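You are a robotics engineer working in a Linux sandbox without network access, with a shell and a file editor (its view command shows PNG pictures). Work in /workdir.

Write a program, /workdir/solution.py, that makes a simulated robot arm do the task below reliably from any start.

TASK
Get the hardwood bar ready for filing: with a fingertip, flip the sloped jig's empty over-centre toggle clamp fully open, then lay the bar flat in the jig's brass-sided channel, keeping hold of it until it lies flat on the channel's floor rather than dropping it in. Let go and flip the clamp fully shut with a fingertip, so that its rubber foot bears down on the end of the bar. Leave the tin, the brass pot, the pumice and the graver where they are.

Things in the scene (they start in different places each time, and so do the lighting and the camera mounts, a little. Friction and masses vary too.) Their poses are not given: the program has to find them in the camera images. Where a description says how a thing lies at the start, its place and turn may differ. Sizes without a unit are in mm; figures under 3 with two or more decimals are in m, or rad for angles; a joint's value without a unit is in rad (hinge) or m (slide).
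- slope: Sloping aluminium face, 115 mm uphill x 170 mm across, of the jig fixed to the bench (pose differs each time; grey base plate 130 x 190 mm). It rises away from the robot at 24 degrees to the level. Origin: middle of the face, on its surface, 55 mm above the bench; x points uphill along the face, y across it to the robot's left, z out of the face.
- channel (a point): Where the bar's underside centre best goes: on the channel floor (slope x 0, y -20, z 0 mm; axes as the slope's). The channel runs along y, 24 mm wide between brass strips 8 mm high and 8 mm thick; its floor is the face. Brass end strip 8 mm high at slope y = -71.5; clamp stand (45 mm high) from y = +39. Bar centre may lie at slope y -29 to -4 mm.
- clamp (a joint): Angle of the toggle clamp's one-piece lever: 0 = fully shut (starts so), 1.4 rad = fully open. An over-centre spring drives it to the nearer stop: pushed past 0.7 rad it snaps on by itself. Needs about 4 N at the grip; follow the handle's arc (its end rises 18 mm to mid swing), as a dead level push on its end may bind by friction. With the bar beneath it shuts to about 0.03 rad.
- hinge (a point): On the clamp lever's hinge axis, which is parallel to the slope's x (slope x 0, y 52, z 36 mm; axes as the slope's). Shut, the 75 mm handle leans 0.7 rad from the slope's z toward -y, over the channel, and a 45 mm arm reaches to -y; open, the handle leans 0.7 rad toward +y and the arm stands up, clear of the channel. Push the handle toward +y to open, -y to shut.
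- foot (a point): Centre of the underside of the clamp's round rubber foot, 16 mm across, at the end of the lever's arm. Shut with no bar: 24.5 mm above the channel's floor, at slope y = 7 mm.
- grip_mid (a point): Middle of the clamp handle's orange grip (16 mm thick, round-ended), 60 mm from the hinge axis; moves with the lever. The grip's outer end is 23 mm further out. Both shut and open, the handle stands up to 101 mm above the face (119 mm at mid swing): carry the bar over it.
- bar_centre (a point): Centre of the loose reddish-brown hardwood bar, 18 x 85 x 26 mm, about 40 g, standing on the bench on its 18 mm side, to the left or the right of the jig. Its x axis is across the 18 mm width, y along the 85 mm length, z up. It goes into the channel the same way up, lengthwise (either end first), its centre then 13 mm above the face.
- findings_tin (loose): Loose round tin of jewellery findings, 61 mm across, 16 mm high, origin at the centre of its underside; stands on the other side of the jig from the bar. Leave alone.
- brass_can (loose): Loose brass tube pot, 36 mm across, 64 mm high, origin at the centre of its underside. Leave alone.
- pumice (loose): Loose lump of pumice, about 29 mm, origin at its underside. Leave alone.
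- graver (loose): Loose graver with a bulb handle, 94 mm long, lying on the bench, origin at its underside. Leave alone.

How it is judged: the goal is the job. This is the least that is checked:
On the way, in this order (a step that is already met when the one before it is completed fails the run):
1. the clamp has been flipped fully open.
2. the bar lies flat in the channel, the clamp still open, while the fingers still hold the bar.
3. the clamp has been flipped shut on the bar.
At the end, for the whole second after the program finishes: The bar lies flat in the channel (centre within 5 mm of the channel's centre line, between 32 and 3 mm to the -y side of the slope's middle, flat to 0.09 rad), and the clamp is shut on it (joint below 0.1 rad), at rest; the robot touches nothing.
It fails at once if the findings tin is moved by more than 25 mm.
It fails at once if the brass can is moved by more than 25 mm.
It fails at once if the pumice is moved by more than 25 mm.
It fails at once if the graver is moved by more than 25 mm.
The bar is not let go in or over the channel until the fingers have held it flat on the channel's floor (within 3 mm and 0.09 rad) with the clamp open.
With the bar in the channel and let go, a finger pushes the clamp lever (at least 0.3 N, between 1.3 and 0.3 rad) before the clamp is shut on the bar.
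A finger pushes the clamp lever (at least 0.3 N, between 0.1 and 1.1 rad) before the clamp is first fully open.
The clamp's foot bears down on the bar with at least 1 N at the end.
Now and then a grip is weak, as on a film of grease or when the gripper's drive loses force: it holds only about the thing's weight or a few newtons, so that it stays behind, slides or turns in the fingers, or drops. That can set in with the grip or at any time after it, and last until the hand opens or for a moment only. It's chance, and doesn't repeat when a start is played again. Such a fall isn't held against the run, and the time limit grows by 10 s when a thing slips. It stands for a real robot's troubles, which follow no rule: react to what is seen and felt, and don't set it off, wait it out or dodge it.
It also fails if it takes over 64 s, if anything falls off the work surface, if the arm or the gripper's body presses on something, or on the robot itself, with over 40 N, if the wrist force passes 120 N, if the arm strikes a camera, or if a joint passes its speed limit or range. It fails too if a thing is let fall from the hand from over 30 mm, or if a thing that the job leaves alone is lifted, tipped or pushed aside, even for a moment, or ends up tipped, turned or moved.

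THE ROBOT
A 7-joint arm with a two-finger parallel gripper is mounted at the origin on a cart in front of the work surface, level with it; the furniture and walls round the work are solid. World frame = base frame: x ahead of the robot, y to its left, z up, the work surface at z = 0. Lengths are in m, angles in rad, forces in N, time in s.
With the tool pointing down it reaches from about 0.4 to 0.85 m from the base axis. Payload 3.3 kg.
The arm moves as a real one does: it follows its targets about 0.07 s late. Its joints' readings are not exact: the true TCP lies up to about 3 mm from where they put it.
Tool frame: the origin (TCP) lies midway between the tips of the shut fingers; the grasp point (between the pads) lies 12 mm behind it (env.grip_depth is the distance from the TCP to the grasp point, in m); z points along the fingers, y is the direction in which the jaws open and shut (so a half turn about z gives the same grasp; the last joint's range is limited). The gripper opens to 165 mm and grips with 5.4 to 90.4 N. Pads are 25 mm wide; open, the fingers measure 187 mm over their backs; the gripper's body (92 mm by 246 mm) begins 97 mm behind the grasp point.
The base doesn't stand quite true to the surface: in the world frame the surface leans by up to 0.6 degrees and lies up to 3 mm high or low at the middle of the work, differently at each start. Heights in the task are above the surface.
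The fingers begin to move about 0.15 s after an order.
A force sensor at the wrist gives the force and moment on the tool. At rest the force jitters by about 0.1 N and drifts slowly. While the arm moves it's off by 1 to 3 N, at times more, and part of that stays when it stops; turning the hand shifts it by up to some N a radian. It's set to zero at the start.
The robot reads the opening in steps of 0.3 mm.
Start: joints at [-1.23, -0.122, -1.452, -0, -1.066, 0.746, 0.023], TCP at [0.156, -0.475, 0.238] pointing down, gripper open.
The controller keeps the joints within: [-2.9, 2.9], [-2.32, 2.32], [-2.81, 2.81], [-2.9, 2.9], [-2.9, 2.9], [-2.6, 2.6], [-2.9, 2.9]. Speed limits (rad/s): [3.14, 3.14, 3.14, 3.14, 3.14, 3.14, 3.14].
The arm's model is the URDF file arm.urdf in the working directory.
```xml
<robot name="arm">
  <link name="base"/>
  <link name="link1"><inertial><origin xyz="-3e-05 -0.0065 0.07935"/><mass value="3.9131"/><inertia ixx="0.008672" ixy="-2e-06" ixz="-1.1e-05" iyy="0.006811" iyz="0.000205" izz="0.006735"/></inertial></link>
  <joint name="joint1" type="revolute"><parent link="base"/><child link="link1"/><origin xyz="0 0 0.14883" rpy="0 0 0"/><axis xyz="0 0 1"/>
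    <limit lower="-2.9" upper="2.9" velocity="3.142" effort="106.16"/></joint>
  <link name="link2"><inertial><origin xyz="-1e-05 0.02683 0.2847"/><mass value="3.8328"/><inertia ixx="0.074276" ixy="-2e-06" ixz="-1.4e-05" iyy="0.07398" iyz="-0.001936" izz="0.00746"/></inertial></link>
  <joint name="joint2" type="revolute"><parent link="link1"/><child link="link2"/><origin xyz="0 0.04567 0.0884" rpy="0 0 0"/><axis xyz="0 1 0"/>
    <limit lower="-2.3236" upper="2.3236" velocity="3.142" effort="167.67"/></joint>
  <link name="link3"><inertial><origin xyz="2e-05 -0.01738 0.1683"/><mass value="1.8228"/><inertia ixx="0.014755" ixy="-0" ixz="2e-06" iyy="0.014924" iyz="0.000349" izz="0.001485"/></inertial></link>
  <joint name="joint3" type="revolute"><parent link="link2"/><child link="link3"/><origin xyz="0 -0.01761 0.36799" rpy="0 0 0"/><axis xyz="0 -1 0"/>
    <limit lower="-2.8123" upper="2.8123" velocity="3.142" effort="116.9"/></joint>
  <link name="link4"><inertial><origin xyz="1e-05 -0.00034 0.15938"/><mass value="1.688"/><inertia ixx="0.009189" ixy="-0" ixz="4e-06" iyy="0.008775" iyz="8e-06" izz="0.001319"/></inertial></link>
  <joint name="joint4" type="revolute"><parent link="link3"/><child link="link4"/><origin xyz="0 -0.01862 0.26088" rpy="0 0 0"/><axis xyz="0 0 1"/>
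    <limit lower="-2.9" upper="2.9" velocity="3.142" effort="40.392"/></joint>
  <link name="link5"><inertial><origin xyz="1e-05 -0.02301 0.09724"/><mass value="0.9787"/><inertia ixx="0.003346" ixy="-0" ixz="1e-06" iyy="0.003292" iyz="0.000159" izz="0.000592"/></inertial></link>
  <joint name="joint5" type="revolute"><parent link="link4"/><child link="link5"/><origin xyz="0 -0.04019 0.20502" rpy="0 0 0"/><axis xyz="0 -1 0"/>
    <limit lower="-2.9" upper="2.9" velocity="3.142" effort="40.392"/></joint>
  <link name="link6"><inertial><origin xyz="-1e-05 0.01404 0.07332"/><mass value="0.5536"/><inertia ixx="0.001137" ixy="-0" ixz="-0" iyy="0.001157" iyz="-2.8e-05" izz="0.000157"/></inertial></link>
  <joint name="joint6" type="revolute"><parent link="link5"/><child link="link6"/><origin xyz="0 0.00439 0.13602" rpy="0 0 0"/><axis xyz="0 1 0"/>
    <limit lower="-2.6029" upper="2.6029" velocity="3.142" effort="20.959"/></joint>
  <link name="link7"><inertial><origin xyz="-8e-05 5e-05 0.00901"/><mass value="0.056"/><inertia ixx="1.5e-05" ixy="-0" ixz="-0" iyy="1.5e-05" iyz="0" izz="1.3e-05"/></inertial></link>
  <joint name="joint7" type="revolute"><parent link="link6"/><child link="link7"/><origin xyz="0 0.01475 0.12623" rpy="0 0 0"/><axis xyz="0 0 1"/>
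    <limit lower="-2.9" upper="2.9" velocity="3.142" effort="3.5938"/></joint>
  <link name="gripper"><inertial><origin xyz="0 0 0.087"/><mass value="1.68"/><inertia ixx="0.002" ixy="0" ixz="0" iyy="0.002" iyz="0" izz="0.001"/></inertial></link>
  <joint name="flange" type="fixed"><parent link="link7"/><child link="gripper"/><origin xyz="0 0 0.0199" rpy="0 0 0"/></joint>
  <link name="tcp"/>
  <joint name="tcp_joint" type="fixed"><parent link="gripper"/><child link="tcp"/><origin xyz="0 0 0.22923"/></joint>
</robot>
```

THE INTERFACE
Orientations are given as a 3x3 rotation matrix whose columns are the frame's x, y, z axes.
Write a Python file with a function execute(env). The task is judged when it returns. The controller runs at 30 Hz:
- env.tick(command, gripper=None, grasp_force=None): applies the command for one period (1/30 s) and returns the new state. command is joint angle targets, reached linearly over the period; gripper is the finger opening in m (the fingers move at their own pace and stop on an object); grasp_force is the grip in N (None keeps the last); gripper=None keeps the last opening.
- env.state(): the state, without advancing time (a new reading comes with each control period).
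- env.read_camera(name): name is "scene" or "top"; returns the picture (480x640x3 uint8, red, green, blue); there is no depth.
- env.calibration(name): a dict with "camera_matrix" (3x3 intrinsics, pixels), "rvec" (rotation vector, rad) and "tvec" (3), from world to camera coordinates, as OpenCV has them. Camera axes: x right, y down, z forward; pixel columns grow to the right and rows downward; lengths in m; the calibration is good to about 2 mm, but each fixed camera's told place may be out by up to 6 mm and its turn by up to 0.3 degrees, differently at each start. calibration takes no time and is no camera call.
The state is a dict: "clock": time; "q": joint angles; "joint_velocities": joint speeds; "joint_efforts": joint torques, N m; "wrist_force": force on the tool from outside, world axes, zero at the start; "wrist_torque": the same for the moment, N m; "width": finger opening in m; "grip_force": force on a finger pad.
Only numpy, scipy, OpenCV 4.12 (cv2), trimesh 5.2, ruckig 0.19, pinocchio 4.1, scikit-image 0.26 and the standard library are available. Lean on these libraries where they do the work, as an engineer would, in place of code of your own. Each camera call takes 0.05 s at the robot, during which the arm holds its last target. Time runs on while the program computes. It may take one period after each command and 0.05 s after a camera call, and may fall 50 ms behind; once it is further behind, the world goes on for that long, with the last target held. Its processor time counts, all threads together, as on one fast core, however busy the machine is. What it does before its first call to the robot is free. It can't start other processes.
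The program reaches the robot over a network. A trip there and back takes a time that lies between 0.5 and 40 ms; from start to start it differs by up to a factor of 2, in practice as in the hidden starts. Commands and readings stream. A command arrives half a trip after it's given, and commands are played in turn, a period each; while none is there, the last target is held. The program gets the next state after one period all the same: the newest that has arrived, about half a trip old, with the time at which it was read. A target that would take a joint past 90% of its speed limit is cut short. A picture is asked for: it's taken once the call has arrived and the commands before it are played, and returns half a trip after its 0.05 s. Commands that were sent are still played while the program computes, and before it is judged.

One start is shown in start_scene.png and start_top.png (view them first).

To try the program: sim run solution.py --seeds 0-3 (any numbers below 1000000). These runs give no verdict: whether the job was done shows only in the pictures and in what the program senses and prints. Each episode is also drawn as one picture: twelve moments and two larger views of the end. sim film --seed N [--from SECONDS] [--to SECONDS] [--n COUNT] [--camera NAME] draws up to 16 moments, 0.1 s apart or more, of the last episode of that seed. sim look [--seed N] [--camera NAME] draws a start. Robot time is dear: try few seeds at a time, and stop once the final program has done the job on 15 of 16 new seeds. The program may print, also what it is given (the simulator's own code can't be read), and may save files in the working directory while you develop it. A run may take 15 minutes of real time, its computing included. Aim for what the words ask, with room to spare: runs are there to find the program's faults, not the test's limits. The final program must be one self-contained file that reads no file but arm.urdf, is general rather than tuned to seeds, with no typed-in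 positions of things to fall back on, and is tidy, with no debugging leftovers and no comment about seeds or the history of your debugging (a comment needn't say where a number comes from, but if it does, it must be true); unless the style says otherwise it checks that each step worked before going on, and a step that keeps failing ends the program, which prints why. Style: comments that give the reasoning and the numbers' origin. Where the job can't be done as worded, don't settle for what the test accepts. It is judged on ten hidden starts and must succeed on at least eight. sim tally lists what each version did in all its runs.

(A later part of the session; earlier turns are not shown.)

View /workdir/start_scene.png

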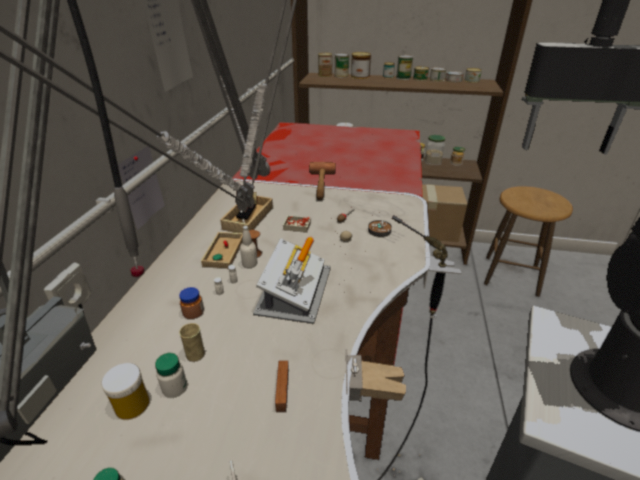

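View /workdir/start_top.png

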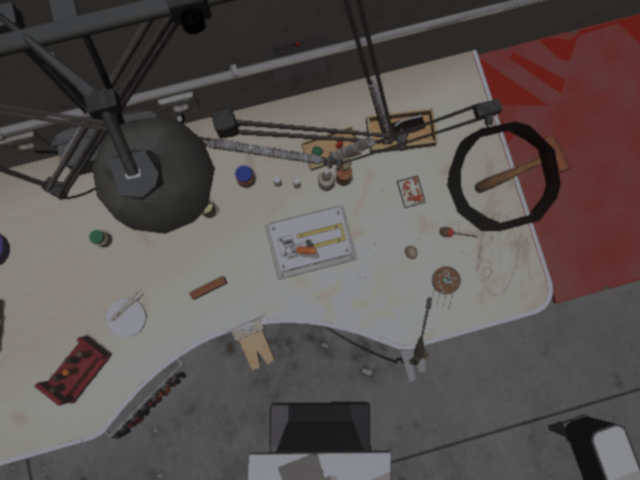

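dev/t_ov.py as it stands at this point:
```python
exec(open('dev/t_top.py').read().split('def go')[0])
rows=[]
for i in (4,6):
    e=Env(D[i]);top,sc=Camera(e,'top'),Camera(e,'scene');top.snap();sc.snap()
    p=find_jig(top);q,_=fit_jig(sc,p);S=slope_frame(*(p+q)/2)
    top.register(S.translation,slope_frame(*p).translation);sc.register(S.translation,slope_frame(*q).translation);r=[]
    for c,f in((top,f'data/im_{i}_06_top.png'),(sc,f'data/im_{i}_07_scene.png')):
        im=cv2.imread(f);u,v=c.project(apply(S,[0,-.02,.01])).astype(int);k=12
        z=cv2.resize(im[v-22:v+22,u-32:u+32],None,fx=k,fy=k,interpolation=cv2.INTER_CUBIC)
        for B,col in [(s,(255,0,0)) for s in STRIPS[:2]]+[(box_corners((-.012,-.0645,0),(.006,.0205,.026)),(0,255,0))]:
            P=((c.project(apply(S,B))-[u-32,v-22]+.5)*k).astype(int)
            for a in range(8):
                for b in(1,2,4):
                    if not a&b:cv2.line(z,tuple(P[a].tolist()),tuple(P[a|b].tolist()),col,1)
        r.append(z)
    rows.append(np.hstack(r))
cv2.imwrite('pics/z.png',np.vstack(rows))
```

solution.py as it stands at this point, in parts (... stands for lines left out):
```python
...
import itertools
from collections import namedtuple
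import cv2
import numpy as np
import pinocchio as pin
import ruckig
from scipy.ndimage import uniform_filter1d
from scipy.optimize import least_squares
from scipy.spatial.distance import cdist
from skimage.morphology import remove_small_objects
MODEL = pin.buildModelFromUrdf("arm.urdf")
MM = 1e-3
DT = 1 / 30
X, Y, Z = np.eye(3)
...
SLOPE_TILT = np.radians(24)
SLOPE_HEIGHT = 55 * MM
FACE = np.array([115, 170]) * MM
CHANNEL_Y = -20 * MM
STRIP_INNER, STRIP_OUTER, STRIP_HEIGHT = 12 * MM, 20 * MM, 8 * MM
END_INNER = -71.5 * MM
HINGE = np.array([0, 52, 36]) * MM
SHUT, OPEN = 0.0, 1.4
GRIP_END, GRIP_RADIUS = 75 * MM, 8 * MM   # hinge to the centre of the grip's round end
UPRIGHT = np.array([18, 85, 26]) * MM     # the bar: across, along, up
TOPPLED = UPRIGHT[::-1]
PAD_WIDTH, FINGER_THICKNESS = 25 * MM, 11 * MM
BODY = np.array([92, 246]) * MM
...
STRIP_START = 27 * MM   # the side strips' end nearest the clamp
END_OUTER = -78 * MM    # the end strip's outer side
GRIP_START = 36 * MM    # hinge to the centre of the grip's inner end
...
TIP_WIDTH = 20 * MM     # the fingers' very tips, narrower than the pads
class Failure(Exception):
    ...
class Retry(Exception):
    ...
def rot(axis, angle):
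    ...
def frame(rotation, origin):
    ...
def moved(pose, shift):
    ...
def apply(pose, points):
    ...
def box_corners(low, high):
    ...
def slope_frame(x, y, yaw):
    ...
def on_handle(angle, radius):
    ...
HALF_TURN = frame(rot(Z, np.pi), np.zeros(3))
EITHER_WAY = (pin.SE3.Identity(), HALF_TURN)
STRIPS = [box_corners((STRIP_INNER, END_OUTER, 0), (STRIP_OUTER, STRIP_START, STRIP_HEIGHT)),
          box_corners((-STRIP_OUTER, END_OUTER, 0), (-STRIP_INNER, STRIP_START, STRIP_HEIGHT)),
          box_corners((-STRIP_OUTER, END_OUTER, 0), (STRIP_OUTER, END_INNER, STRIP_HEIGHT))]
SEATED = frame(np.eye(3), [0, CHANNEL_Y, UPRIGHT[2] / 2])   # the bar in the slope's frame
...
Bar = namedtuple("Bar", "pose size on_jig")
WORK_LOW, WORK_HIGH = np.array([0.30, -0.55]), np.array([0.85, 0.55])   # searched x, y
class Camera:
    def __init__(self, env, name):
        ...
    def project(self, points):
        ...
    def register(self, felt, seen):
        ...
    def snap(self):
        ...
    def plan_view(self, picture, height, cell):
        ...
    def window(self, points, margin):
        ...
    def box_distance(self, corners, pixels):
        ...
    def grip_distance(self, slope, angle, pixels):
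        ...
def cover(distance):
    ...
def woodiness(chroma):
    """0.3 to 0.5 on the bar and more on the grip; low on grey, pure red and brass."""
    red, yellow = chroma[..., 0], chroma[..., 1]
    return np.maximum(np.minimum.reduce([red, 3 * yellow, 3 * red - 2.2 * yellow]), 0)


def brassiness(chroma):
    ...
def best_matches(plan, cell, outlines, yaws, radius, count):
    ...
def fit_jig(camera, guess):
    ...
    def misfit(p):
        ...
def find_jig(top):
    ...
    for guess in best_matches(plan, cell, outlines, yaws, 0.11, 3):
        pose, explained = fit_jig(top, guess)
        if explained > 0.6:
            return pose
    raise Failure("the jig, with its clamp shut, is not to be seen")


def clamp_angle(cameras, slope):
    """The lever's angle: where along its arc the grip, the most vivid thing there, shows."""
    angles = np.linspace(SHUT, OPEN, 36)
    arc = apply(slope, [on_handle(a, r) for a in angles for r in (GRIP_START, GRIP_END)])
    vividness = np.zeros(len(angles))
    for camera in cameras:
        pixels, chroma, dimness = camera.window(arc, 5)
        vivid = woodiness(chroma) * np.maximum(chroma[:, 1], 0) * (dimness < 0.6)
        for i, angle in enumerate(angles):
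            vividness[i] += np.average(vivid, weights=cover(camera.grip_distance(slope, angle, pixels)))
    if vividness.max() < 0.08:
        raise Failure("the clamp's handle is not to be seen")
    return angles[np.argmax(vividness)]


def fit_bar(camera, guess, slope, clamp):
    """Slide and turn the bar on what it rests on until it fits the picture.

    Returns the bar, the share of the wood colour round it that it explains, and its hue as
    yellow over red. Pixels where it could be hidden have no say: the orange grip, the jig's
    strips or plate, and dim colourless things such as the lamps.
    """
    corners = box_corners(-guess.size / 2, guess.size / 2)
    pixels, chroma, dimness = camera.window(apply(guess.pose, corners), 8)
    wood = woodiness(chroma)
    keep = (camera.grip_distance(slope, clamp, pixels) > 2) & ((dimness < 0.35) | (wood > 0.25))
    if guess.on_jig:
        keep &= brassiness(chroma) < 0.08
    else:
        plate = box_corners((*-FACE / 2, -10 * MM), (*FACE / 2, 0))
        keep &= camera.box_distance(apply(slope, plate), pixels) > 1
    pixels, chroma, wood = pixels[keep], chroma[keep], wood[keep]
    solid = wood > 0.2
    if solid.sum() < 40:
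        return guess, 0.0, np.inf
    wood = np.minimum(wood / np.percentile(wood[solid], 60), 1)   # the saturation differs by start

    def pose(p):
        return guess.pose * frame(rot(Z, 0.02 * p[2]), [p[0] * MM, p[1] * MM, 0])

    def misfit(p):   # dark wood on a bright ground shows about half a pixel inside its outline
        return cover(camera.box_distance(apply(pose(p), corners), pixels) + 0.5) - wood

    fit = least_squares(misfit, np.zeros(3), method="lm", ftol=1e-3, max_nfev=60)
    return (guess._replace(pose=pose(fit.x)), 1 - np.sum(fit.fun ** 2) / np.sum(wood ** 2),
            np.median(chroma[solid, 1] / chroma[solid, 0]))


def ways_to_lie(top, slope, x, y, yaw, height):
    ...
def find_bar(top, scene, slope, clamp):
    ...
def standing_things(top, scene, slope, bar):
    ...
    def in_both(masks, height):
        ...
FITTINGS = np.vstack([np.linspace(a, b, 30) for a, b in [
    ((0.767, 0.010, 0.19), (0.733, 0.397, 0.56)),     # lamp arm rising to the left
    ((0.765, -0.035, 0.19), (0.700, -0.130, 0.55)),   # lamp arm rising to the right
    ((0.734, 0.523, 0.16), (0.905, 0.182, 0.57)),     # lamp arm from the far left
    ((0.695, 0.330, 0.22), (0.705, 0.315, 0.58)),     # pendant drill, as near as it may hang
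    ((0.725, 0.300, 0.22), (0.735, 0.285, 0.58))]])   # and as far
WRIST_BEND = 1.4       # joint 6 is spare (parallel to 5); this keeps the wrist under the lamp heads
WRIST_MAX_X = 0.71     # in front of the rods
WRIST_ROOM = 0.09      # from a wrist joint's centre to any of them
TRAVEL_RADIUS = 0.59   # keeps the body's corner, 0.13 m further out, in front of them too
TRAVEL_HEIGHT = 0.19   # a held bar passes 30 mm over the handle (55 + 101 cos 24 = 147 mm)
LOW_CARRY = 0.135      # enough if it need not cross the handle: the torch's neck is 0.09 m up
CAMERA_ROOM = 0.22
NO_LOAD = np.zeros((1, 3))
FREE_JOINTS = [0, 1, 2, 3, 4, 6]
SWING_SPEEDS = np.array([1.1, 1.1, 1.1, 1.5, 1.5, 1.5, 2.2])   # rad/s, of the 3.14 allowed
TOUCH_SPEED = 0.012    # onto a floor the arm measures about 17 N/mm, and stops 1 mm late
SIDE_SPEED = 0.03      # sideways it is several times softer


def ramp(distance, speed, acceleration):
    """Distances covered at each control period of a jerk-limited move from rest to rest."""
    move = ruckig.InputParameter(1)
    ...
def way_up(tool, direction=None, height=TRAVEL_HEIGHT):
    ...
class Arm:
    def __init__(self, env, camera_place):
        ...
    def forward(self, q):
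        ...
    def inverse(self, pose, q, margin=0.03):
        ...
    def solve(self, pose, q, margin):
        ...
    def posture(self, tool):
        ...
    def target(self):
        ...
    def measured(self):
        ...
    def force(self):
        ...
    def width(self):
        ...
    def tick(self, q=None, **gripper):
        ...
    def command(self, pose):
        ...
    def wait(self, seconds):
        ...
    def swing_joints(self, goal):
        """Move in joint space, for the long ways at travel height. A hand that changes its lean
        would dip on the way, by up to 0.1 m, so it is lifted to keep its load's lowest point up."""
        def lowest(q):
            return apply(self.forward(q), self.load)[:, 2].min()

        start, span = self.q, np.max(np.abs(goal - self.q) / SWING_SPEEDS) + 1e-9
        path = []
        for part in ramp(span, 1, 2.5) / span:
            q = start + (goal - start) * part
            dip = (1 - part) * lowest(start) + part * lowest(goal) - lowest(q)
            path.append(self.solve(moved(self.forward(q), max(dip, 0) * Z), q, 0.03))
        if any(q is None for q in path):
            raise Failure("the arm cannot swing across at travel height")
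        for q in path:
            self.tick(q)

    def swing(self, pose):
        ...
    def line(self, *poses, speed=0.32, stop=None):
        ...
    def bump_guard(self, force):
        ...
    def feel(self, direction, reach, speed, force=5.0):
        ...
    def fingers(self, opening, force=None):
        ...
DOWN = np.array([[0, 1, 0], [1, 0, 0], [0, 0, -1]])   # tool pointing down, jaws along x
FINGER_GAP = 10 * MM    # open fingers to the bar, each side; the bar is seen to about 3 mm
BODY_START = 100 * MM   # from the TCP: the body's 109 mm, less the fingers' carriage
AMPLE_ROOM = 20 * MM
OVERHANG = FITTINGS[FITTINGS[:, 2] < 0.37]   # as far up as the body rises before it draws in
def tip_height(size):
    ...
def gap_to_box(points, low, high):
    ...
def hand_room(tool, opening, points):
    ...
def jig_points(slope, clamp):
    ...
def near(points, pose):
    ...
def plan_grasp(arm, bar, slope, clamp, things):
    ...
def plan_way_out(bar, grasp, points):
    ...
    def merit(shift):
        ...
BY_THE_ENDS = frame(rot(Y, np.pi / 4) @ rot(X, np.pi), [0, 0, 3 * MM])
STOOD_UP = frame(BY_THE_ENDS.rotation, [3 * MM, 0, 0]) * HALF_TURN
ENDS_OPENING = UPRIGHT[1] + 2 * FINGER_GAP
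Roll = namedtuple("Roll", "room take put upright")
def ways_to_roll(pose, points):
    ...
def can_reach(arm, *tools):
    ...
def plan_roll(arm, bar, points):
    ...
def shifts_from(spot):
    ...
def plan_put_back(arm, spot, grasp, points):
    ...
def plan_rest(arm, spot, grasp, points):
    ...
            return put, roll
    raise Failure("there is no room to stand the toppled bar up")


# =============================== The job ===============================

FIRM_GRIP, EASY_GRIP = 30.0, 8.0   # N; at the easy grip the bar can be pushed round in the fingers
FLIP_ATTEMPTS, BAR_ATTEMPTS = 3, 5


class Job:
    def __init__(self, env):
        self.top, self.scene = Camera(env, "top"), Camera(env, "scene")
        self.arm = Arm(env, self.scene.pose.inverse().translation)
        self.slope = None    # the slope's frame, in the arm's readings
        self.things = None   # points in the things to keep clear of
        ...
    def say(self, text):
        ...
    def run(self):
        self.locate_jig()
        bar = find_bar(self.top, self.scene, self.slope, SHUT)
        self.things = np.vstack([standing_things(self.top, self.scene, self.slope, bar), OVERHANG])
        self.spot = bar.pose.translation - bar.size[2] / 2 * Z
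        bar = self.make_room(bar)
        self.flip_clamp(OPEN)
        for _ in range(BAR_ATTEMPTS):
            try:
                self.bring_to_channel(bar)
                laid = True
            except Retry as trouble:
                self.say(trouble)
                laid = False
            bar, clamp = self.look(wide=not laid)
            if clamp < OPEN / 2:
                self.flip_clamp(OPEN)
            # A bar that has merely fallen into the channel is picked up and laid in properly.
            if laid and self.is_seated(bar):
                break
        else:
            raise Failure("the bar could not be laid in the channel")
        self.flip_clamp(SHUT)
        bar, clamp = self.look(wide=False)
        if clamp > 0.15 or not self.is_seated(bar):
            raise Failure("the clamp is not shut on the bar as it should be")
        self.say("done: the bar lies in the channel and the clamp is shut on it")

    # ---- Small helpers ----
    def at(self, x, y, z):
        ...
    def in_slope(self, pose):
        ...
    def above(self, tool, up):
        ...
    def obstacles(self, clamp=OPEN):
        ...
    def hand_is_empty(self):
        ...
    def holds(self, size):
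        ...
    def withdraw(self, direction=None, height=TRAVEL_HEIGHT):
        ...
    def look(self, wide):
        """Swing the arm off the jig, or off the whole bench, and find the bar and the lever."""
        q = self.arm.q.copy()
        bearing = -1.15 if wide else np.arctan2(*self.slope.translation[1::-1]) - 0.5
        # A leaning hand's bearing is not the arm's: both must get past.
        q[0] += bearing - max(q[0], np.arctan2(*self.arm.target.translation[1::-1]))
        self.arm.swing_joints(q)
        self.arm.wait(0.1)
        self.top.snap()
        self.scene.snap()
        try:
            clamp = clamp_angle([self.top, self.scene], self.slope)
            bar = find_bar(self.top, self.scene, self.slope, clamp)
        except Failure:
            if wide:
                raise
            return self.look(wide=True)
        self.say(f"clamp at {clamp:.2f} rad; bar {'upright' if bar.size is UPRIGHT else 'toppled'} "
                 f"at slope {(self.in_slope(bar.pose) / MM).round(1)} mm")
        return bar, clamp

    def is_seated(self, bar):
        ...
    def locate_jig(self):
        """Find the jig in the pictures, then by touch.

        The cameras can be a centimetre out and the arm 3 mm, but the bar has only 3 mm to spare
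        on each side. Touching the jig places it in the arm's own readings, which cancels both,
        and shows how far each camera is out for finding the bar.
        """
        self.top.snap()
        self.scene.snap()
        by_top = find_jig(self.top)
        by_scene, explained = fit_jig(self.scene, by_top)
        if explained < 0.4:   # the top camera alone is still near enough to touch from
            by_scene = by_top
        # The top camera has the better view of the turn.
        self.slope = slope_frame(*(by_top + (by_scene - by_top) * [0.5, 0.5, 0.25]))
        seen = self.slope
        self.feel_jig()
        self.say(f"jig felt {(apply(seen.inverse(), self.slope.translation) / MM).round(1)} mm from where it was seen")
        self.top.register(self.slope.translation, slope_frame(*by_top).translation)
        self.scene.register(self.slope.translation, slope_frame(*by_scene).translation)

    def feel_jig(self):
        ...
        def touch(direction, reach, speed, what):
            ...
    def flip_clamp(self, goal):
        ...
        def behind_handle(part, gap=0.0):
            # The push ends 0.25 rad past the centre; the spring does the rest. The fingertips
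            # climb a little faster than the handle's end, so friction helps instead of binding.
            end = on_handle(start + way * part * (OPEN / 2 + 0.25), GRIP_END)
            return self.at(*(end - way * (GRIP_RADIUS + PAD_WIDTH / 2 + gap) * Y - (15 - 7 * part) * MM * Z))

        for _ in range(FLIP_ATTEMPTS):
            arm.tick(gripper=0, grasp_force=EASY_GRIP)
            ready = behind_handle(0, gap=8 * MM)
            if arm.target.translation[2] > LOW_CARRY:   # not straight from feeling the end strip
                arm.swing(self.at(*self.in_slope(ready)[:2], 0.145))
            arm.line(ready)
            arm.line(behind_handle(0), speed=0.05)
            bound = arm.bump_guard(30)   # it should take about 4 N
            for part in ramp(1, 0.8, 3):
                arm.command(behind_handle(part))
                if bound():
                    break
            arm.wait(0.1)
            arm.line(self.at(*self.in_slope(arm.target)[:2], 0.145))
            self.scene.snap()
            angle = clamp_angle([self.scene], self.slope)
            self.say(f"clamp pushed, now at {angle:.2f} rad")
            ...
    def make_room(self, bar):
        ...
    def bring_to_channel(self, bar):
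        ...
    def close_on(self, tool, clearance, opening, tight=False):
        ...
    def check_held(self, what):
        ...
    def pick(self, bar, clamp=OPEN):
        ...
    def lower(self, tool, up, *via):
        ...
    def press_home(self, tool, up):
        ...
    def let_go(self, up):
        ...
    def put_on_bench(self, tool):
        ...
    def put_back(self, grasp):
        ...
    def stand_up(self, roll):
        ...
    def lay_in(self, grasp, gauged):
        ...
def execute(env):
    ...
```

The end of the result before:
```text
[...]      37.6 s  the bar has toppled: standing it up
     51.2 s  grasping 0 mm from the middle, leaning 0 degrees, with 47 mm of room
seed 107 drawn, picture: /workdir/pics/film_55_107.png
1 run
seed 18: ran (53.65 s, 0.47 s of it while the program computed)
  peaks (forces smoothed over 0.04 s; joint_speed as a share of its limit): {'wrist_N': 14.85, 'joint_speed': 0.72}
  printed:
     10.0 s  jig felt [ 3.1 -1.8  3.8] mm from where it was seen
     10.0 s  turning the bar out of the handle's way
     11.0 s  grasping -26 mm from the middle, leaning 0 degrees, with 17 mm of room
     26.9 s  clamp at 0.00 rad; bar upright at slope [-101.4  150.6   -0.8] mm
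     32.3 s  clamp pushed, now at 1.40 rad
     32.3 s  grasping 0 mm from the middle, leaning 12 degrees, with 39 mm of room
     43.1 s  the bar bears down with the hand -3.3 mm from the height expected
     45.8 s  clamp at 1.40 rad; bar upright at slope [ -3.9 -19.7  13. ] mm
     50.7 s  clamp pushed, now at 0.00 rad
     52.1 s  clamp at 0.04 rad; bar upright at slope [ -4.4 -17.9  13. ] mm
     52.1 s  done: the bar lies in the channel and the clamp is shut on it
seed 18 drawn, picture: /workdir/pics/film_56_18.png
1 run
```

```bash
cd /workdir; python - <<'E'
s=open('solution.py').read()
def R(a,b):
    global s
    assert s.count(a)==1,a
    s=s.replace(a,b)
R("TOUCH_SPEED = 0.012    # onto a floor the arm measures about 17 N/mm, and stops 1 mm late","TOUCH_SPEED = 0.015    # onto a floor the arm measures about 17 N/mm and stops 1 mm late: 20 N")
R("ramp(span, 1, 2.5)","ramp(span, 1, 3)")
R("""        self.flip_clamp(SHUT)
        bar, clamp = self.look(wide=False)
        if clamp > 0.15 or not self.is_seated(bar):
            raise Failure("the clamp is not shut on the bar as it should be")
""","""        self.flip_clamp(SHUT)
        # Bar and lever have each been checked by now; this last look is only if there is time.
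        if self.arm.state["clock"] < TIME_LIMIT - 5:
            bar, clamp = self.look(wide=False)
            if clamp > 0.15 or not self.is_seated(bar):
                raise Failure("the clamp is not shut on the bar as it should be")
""")
R("FLIP_ATTEMPTS, BAR_ATTEMPTS = 3, 5\n","FLIP_ATTEMPTS, BAR_ATTEMPTS = 3, 5\nTIME_LIMIT = 64.0\n")
open('solution.py','w').write(s)
E
sim run solution.py --seeds 200-207 > dev/r1.log; grep -v -e drawn -e 'clamp pushed' -e printed dev/r1.log | sed 's/peaks.*{/{/'
```

```text
seed 200: ran (33.02 s, 0.34 s of it while the program computed)
  {'wrist_N': 22.32, 'joint_speed': 0.72}
      9.6 s  jig felt [0.7 7.5 3.9] mm from where it was seen
     13.1 s  grasping 0 mm from the middle, leaning 0 degrees, with 50 mm of room
     22.8 s  the bar bears down with the hand -1.3 mm from the height expected
     25.4 s  clamp at 1.40 rad; bar upright at slope [ -4.  -19.8  13. ] mm
     31.5 s  clamp at 0.04 rad; bar upright at slope [ -4.2 -18.8  13. ] mm
     31.5 s  done: the bar lies in the channel and the clamp is shut on it
seed 201: ran (42.99 s, 0.38 s of it while the program computed)
  {'wrist_N': 25.65, 'joint_speed': 0.73}
      9.7 s  jig felt [ 1.1 -2.1 -1.5] mm from where it was seen
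     13.2 s  grasping -13 mm from the middle, leaning 36 degrees, with 11 mm of room
     25.8 s  the bar bears down with the hand -1.3 mm from the height expected
     28.3 s  clamp at 1.40 rad; bar upright at slope [ -3.6 -19.3  13. ] mm
     41.6 s  giving up: the clamp does not flip
seed 202: ran (31.89 s, 0.38 s of it while the program computed)
  {'wrist_N': 21.18, 'joint_speed': 0.59}
      9.4 s  jig felt [-1.3 -2.5  0. ] mm from where it was seen
     12.9 s  grasping 0 mm from the middle, leaning 0 degrees, with 47 mm of room
     21.9 s  the bar bears down with the hand -1.1 mm from the height expected
     24.5 s  clamp at 1.40 rad; bar upright at slope [ -4.6 -21.3  13. ] mm
     30.4 s  clamp at 0.00 rad; bar upright at slope [ -4.9 -20.1  13. ] mm
     30.4 s  done: the bar lies in the channel and the clamp is shut on it
seed 203: ran (34.53 s, 0.5 s of it while the program computed)
  {'wrist_N': 17.14, 'joint_speed': 0.72}
      9.3 s  jig felt [-1.3 -1.   5.2] mm from where it was seen
     12.9 s  grasping -13 mm from the middle, leaning 12 degrees, with 27 mm of room
     24.3 s  the bar bears down with the hand -1.6 mm from the height expected
     26.9 s  clamp at 1.40 rad; bar upright at slope [ -3.6 -19.1  13. ] mm
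     33.0 s  clamp at 0.04 rad; bar upright at slope [ -3.2 -19.3  13. ] mm
     33.0 s  done: the bar lies in the channel and the clamp is shut on it
seed 204: ran (33.46 s, 0.48 s of it while the program computed)
  {'wrist_N': 21.37, 'joint_speed': 0.73}
      9.9 s  jig felt [1.5 1.6 3.8] mm from where it was seen
     13.4 s  grasping 0 mm from the middle, leaning 12 degrees, with 26 mm of room
     23.1 s  the bar bears down with the hand -1.1 mm from the height expected
     25.7 s  clamp at 1.36 rad; bar upright at slope [ -3.5 -21.3  13. ] mm
     31.9 s  clamp at 0.00 rad; bar upright at slope [ -3.6 -18.5  13. ] mm
     31.9 s  done: the bar lies in the channel and the clamp is shut on it
seed 205: ran (33.2 s, 0.42 s of it while the program computed)
  {'wrist_N': 27.74, 'joint_speed': 0.51}
      9.7 s  jig felt [0.2 1.9 1.6] mm from where it was seen
     13.2 s  grasping 0 mm from the middle, leaning 0 degrees, with 48 mm of room
     22.8 s  the bar bears down with the hand -1.3 mm from the height expected
     25.4 s  clamp at 1.40 rad; bar upright at slope [ -3.4 -20.7  13. ] mm
     31.7 s  clamp at 0.04 rad; bar upright at slope [ -3.4 -18.3  13. ] mm
     31.7 s  done: the bar lies in the channel and the clamp is shut on it
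seed 206: ran (32.37 s, 0.33 s of it while the program computed)
  {'wrist_N': 22.09, 'joint_speed': 0.5}
      9.9 s  jig felt [ 6.2 -1.6 -3.3] mm from where it was seen
     13.3 s  grasping 0 mm from the middle, leaning 0 degrees, with 21 mm of room
     22.2 s  the bar bears down with the hand -1.3 mm from the height expected
     24.8 s  clamp at 1.40 rad; bar upright at slope [ -4.3 -22.4  13. ] mm
     30.9 s  clamp at 0.04 rad; bar upright at slope [ -4.4 -22.1  13. ] mm
     30.9 s  done: the bar lies in the channel and the clamp is shut on it
seed 207: ran (32.12 s, 0.42 s of it while the program computed)
  {'wrist_N': 16.78, 'joint_speed': 0.45}
      9.8 s  jig felt [4.5 9.1 2.7] mm from where it was seen
     13.3 s  grasping 0 mm from the middle, leaning 0 degrees, with 20 mm of room
     22.1 s  the bar bears down with the hand -1.1 mm from the height expected
     24.8 s  clamp at 1.40 rad; bar upright at slope [ -4.6 -20.9  13. ] mm
     30.6 s  clamp at 0.00 rad; bar upright at slope [ -4.6 -21.9  13. ] mm
     30.6 s  done: the bar lies in the channel and the clamp is shut on it
8 run
```

```bash
cd /workdir; grep -A14 '^seed 201: ' dev/r1.log; grep '201 drawn' dev/r1.log; cp $(grep '201 drawn' dev/r1.log | awk '{print $NF}') pics/z.png
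```

View /workdir/pics/z.png

```text
seed 201: ran (42.99 s, 0.38 s of it while the program computed)
  peaks (forces smoothed over 0.04 s; joint_speed as a share of its limit): {'wrist_N': 25.65, 'joint_speed': 0.73}
  printed:
      9.7 s  jig felt [ 1.1 -2.1 -1.5] mm from where it was seen
     13.2 s  clamp pushed, now at 1.40 rad
     13.2 s  grasping -13 mm from the middle, leaning 36 degrees, with 11 mm of room
     25.8 s  the bar bears down with the hand -1.3 mm from the height expected
     28.3 s  clamp at 1.40 rad; bar upright at slope [ -3.6 -19.3  13. ] mm
     33.6 s  clamp pushed, now at 0.32 rad
     37.6 s  clamp pushed, now at 0.36 rad
     41.6 s  clamp pushed, now at 0.36 rad
     41.6 s  giving up: the clamp does not flip
seed 202: ran (31.89 s, 0.38 s of it while the program computed)
  peaks (forces smoothed over 0.04 s; joint_speed as a share of its limit): {'wrist_N': 21.18, 'joint_speed': 0.59}
  printed:
seed 201 drawn, picture: /workdir/pics/film_64_201.png
```

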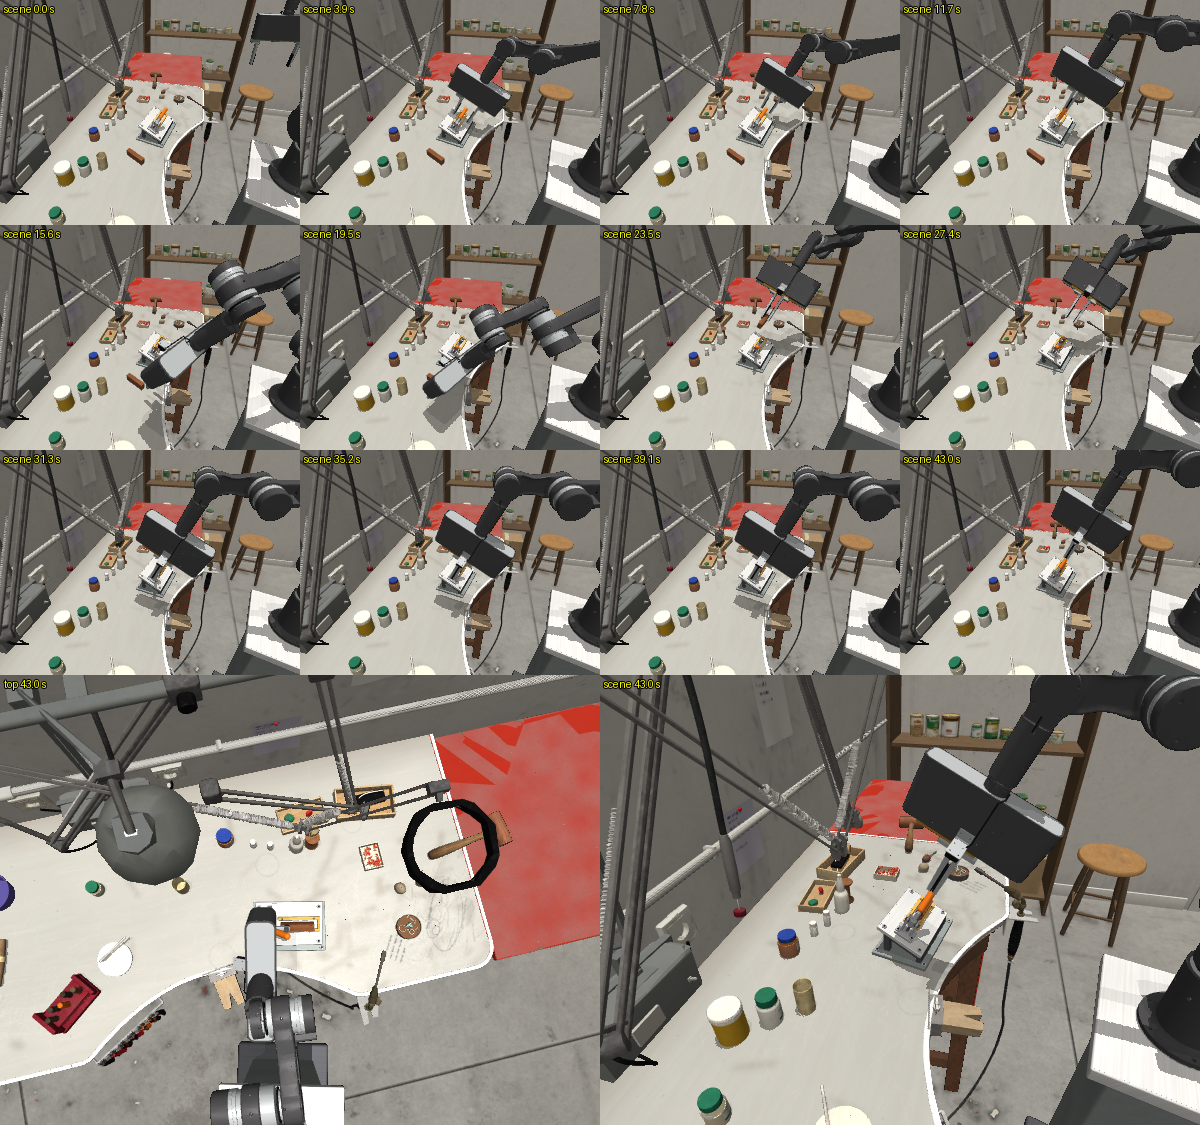

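```bash
cd /workdir; python - <<'E'
s=open('solution.py').read()
def R(a,b):
    global s
    assert s.count(a)==1,a
    s=s.replace(a,b)
a=s.index("def clamp_angle");b=s.index("def fit_bar")
s=s[:a]+'''def clamp_angle(camera, slope):
    """The lever's angle: where along its arc the grip, the most vivid thing there, shows."""
    angles = np.linspace(SHUT, OPEN, 36)
    arc = apply(slope, [on_handle(a, r) for a in angles for r in (GRIP_START, GRIP_END)])
    pixels, chroma, dimness = camera.window(arc, 5)
    vivid = woodiness(chroma) * np.maximum(chroma[:, 1], 0) * (dimness < 0.6)
    scores = [np.average(vivid, weights=cover(camera.grip_distance(slope, a, pixels))) for a in angles]
    if max(scores) < 0.04:
        raise Failure("the clamp's handle is not to be seen")
    return angles[np.argmax(scores)]


'''+s[b:]
R("clamp_angle([self.top, self.scene], self.slope)","clamp_angle(self.top, self.slope)")
R('''            self.scene.snap()
            angle = clamp_angle([self.scene], self.slope)
            self.say(f"clamp pushed, now at {angle:.2f} rad")
            if abs(angle - goal) < 0.3:   # the spring leaves it nowhere but at a stop, or on the bar
                return
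''','''            # The hand hides the lever from above. The scene camera looks along its swing and can
            # only tell which side of the centre it is on, but the spring does the rest.
            self.scene.snap()
            if way * (clamp_angle(self.scene, self.slope) - OPEN / 2) > 0:
                self.say(f"clamp flipped {'open' if goal == OPEN else 'shut'}")
                return
''')
open('solution.py','w').write(s)
E
cat > dev/t_cl.py <<'E'
exec(open('dev/t_top.py').read().split('def go')[0])
def sc_(c,S,a):
    px,ch,dm=c.window(apply(S,[on_handle(a,GRIP_START),on_handle(a,GRIP_END)]),5)
    return round(float(np.average(woodiness(ch)*np.maximum(ch[:,1],0)*(dm<.6),weights=cover(c.grip_distance(S,a,px)))),2)
for i in range(20):
    e=Env(D[i]);top,sc=Camera(e,'top'),Camera(e,'scene');top.snap();sc.snap()
    p=find_jig(top);q,_=fit_jig(sc,p);S=slope_frame(*(p+q)/2)
    top.register(S.translation,slope_frame(*p).translation);sc.register(S.translation,slope_frame(*q).translation)
    o=[clamp_angle(top,S).round(2),sc_(top,S,0),clamp_angle(sc,S).round(2),sc_(sc,S,0)]
    if i in(0,4,6):
        e.im={'top':f'data/im_{i}_06_top.png','scene':f'data/im_{i}_07_scene.png'};top.snap();sc.snap();o+=[clamp_angle(top,S).round(2),sc_(top,S,OPEN),sc_(top,S,0),clamp_angle(sc,S).round(2),sc_(sc,S,OPEN),sc_(sc,S,0)]
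    print(i,*o)
E
python dev/t_cl.py
```

```text
0 0.0 0.19 0.0 0.24 1.36 0.18 0.01 1.4 0.15 0.0
1 0.0 0.17 0.0 0.2
2 0.0 0.18 0.0 0.14
3 0.0 0.2 0.0 0.38
4 0.0 0.18 0.04 0.22 1.36 0.17 0.01 1.4 0.11 0.01
5 0.0 0.17 0.0 0.34
6 0.0 0.1 0.0 0.17 1.36 0.1 0.0 1.4 0.12 0.02
7 0.0 0.2 0.0 0.22
8 0.0 0.16 0.0 0.09
9 0.0 0.18 0.0 0.15
10 0.0 0.1 0.0 0.19
11 0.0 0.19 0.0 0.27
12 0.0 0.19 0.0 0.29
13 0.0 0.12 0.0 0.34
14 0.0 0.17 0.0 0.16
15 0.0 0.08 0.0 0.38
16 0.0 0.19 0.0 0.34
17 0.0 0.1 0.0 0.27
18 0.0 0.18 0.0 0.27
19 0.0 0.1 0.0 0.4
```

```bash
cd /workdir; sed -i 's/vivid = woodiness(chroma) \* np.maximum(chroma\[:, 1\], 0) \* (dimness < 0.6)/vivid = np.maximum(chroma, 0).prod(axis=1) * (dimness < 0.6)/' solution.py; sed -i 's/woodiness(ch)\*np.maximum(ch\[:,1\],0)/np.maximum(ch,0).prod(1)/' dev/t_cl.py; python dev/t_cl.py; grep -n "0.3 to 0.5 on the bar" solution.py
sed -i 's/"""0.3 to 0.5 on the bar and more on the grip; low on grey, pure red and brass."""/"""0.3 to 0.5 on the bar; low on grey, pure red and brass."""/' solution.py
sim run solution.py --seeds 201 | grep -v printed; sim run solution.py --seeds 300-307 > dev/r2.log; grep -v -e drawn -e 'clamp flipped' -e printed -e 'jig felt' dev/r2.log | sed 's/peaks.*{/{/'
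```

```text
0 0.0 0.19 0.0 0.26 1.36 0.18 0.02 1.4 0.16 0.01
1 0.0 0.17 0.0 0.52
2 0.0 0.18 0.0 0.56
3 0.0 0.21 0.0 0.61
4 0.0 0.18 0.0 0.23 1.36 0.17 0.01 1.4 0.13 0.02
5 0.0 0.17 0.0 0.51
6 0.0 0.1 0.08 0.27 1.36 0.1 0.0 1.4 0.19 0.02
7 0.0 0.2 0.0 0.27
8 0.0 0.17 0.0 0.28
9 0.0 0.18 0.0 0.55
10 0.0 0.1 0.0 0.19
11 0.0 0.19 0.0 0.58
12 0.0 0.19 0.0 0.46
13 0.0 0.12 0.0 0.53
14 0.0 0.17 0.0 0.17
15 0.0 0.08 0.0 0.53
16 0.0 0.19 0.0 0.51
17 0.0 0.1 0.0 0.53
18 0.0 0.18 0.0 0.29
19 0.0 0.1 0.0 0.57
178:    """0.3 to 0.5 on the bar and more on the grip; low on grey, pure red and brass."""
seed 201: ran (36.2 s, 0.37 s of it while the program computed)
  peaks (forces smoothed over 0.04 s; joint_speed as a share of its limit): {'wrist_N': 25.66, 'joint_speed': 0.73}
      9.7 s  jig felt [ 1.1 -2.1 -1.5] mm from where it was seen
     13.2 s  clamp flipped open
     13.2 s  grasping -13 mm from the middle, leaning 36 degrees, with 11 mm of room
     25.8 s  the bar bears down with the hand -1.3 mm from the height expected
     28.3 s  clamp at 1.32 rad; bar upright at slope [ -3.6 -19.2  13. ] mm
     33.5 s  clamp flipped shut
     34.8 s  clamp at 0.04 rad; bar upright at slope [ -3.8 -19.2  13. ] mm
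     34.8 s  done: the bar lies in the channel and the clamp is shut on it
seed 201 drawn, picture: /workdir/pics/film_65_201.png
1 run
seed 300: ran (34.03 s, 0.32 s of it while the program computed)
  {'wrist_N': 26.07, 'joint_speed': 0.53}
     13.5 s  grasping 0 mm from the middle, leaning 0 degrees, with 54 mm of room
     23.7 s  the bar bears down with the hand -3.2 mm from the height expected
     26.4 s  clamp at 1.36 rad; bar upright at slope [ -4.3 -23.4  13. ] mm
     32.5 s  clamp at 0.04 rad; bar upright at slope [ -4.2 -23.7  13. ] mm
     32.5 s  done: the bar lies in the channel and the clamp is shut on it
seed 301: ran (33.91 s, 0.42 s of it while the program computed)
  {'wrist_N': 23.17, 'joint_speed': 0.72}
     13.6 s  grasping 0 mm from the middle, leaning 12 degrees, with 34 mm of room
     23.7 s  the bar bears down with the hand -1.1 mm from the height expected
     26.3 s  clamp at 1.36 rad; bar upright at slope [ -4.  -20.4  13. ] mm
     32.4 s  clamp at 0.04 rad; bar upright at slope [ -3.9 -21.4  13. ] mm
     32.4 s  done: the bar lies in the channel and the clamp is shut on it
seed 302: ran (33.52 s, 0.34 s of it while the program computed)
  {'wrist_N': 19.2, 'joint_speed': 0.45}
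     13.2 s  grasping 13 mm from the middle, leaning 0 degrees, with 13 mm of room
     23.5 s  the bar bears down with the hand -1.2 mm from the height expected
     26.2 s  clamp at 1.32 rad; bar upright at slope [ -3.8 -16.4  13. ] mm
     32.0 s  clamp at 0.04 rad; bar upright at slope [ -3.9 -16.3  13. ] mm
     32.0 s  done: the bar lies in the channel and the clamp is shut on it
seed 303: ran (32.77 s, 0.34 s of it while the program computed)
  {'wrist_N': 18.83, 'joint_speed': 0.48}
     13.4 s  grasping 0 mm from the middle, leaning 12 degrees, with 29 mm of room
     22.6 s  the bar bears down with the hand -1.2 mm from the height expected
     25.2 s  clamp at 1.36 rad; bar upright at slope [ -4.5 -20.9  13. ] mm
     31.3 s  clamp at 0.04 rad; bar upright at slope [ -4.7 -20.8  13. ] mm
     31.3 s  done: the bar lies in the channel and the clamp is shut on it
seed 304: ran (34.12 s, 0.44 s of it while the program computed)
  {'wrist_N': 19.02, 'joint_speed': 0.71}
     13.2 s  grasping 0 mm from the middle, leaning 12 degrees, with 32 mm of room
     24.0 s  the bar bears down with the hand -1.2 mm from the height expected
     26.6 s  clamp at 1.36 rad; bar upright at slope [ -4.1 -17.1  13. ] mm
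     32.6 s  clamp at 0.04 rad; bar upright at slope [ -4.1 -18.3  13. ] mm
     32.6 s  done: the bar lies in the channel and the clamp is shut on it
seed 305: ran (32.62 s, 0.24 s of it while the program computed)
  {'wrist_N': 18.95, 'joint_speed': 0.74}
     13.0 s  grasping 0 mm from the middle, leaning 0 degrees, with 33 mm of room
     22.5 s  the bar bears down with the hand -1.1 mm from the height expected
     25.2 s  clamp at 1.32 rad; bar upright at slope [ -3.8 -18.9  13. ] mm
     31.1 s  clamp at 0.04 rad; bar upright at slope [ -4. -17.  13.] mm
     31.1 s  done: the bar lies in the channel and the clamp is shut on it
seed 306: ran (32.72 s, 0.52 s of it while the program computed)
  {'wrist_N': 19.83, 'joint_speed': 0.57}
     13.1 s  grasping 0 mm from the middle, leaning 0 degrees, with 55 mm of room
     22.7 s  the bar bears down with the hand -0.9 mm from the height expected
     25.2 s  clamp at 1.36 rad; bar upright at slope [ -4.5 -23.9  13. ] mm
     31.2 s  clamp at 0.04 rad; bar upright at slope [ -4.6 -25.6  13. ] mm
     31.2 s  done: the bar lies in the channel and the clamp is shut on it
seed 307: ran (32.28 s, 0.53 s of it while the program computed)
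  {'wrist_N': 23.64, 'joint_speed': 0.65}
     13.1 s  grasping 0 mm from the middle, leaning 0 degrees, with 31 mm of room
     22.2 s  the bar bears down with the hand -0.8 mm from the height expected
     24.8 s  clamp at 1.40 rad; bar upright at slope [ -4.8 -21.3  13. ] mm
     30.8 s  clamp at 0.04 rad; bar upright at slope [  51.2 -557.7  -68.8] mm
     30.8 s  giving up: the clamp is not shut on the bar as it should be
8 run
```

```bash
cd /workdir; cp $(grep '307 drawn' dev/r2.log | awk '{print $NF}') pics/z.png
cat > dev/logf.py <<'E'

_fb=fit_bar
def fit_bar(camera,guess,slope,clamp):
    r=_fb(camera,guess,slope,clamp);print('     ',camera.name,r[0].pose.translation.round(3),r[0].size[0].round(3),r[0].on_jig,'%.2f hue %.2f'%(r[1],r[2]));return r
E
(cat solution.py dev/logf.py dev/inject.py; echo "DELAY=999;KEY=307") > dev/l.py; sim run dev/l.py --seeds 307
```

View /workdir/pics/z.png

```text
seed 307: ran (26.78 s, 0.87 s of it while the program computed)
  peaks (forces smoothed over 0.04 s; joint_speed as a share of its limit): {'wrist_N': 23.64, 'joint_speed': 0.65}
  printed:
      9.5 s  jig felt [ 1.6 -8.   1.5] mm from where it was seen
          top [ 0.583 -0.305  0.015] 0.018 False 0.96 hue 0.39
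          scene [ 0.585 -0.306  0.015] 0.018 False 0.96 hue 0.65
          top [ 0.583 -0.305  0.011] 0.026 False 0.71 hue 0.39
          scene [ 0.587 -0.312  0.011] 0.026 False 0.98 hue 0.65
          top [ 0.788 -0.451  0.015] 0.018 False 0.79 hue 0.64
          scene [ 0.835 -0.545  0.015] 0.018 False 0.64 hue 0.40
          top [ 0.789 -0.454  0.011] 0.026 False 0.71 hue 0.64
          scene [ 0.836 -0.55   0.011] 0.026 False 0.58 hue 0.36
          top [ 0.783 -0.441  0.015] 0.018 False 0.84 hue 0.64
          scene [ 0.832 -0.538  0.015] 0.018 False 0.61 hue 0.37
          top [ 0.785 -0.442  0.011] 0.026 False 0.78 hue 0.64
          scene [ 0.831 -0.534  0.011] 0.026 False 0.56 hue 0.31
          top [ 0.581 -0.305  0.015] 0.018 False 0.98 hue 0.39
          scene [ 0.585 -0.306  0.015] 0.018 False 0.96 hue 0.65
          top [ 0.581 -0.305  0.011] 0.026 False 0.74 hue 0.39
          scene [ 0.587 -0.312  0.011] 0.026 False 0.98 hue 0.65
     13.1 s  clamp flipped open
     13.1 s  grasping 0 mm from the middle, leaning 0 degrees, with 33 mm of room
     22.3 s  the bar bears down with the hand -0.8 mm from the height expected
          top [0.594 0.069 0.067] 0.018 True 0.95 hue 0.39
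          scene [0.59  0.069 0.065] 0.018 True 0.15 hue 0.70
          top [0.593 0.069 0.071] 0.026 True 0.81 hue 0.39
          scene [0.589 0.07  0.07 ] 0.026 True -0.38 hue 0.70
          top [ 0.788 -0.451  0.015] 0.018 False 0.79 hue 0.63
          scene [ 0.835 -0.545  0.015] 0.018 False 0.64 hue 0.43
          top [ 0.789 -0.453  0.011] 0.026 False 0.71 hue 0.63
          scene [ 0.838 -0.549  0.011] 0.026 False 0.58 hue 0.40
          top [ 0.784 -0.443  0.015] 0.018 False 0.83 hue 0.63
          scene [ 0.832 -0.539  0.015] 0.018 False 0.61 hue 0.41
          top [ 0.785 -0.444  0.011] 0.026 False 0.77 hue 0.63
          scene [ 0.811 -0.529  0.011] 0.026 False 0.29 hue 0.33
          top [0.594 0.069 0.067] 0.018 True 0.96 hue 0.39
          scene [0.59  0.069 0.065] 0.018 True 0.15 hue 0.70
          top [0.593 0.068 0.071] 0.026 True 0.82 hue 0.39
          scene [0.589 0.07  0.07 ] 0.026 True -0.38 hue 0.70
     24.9 s  clamp at 1.40 rad; bar upright at slope [  51.3 -557.9  -68.8] mm
     24.9 s  giving up: the bar is out of the arm's reach
seed 307 drawn, picture: /workdir/pics/film_74_307.png
1 run
```

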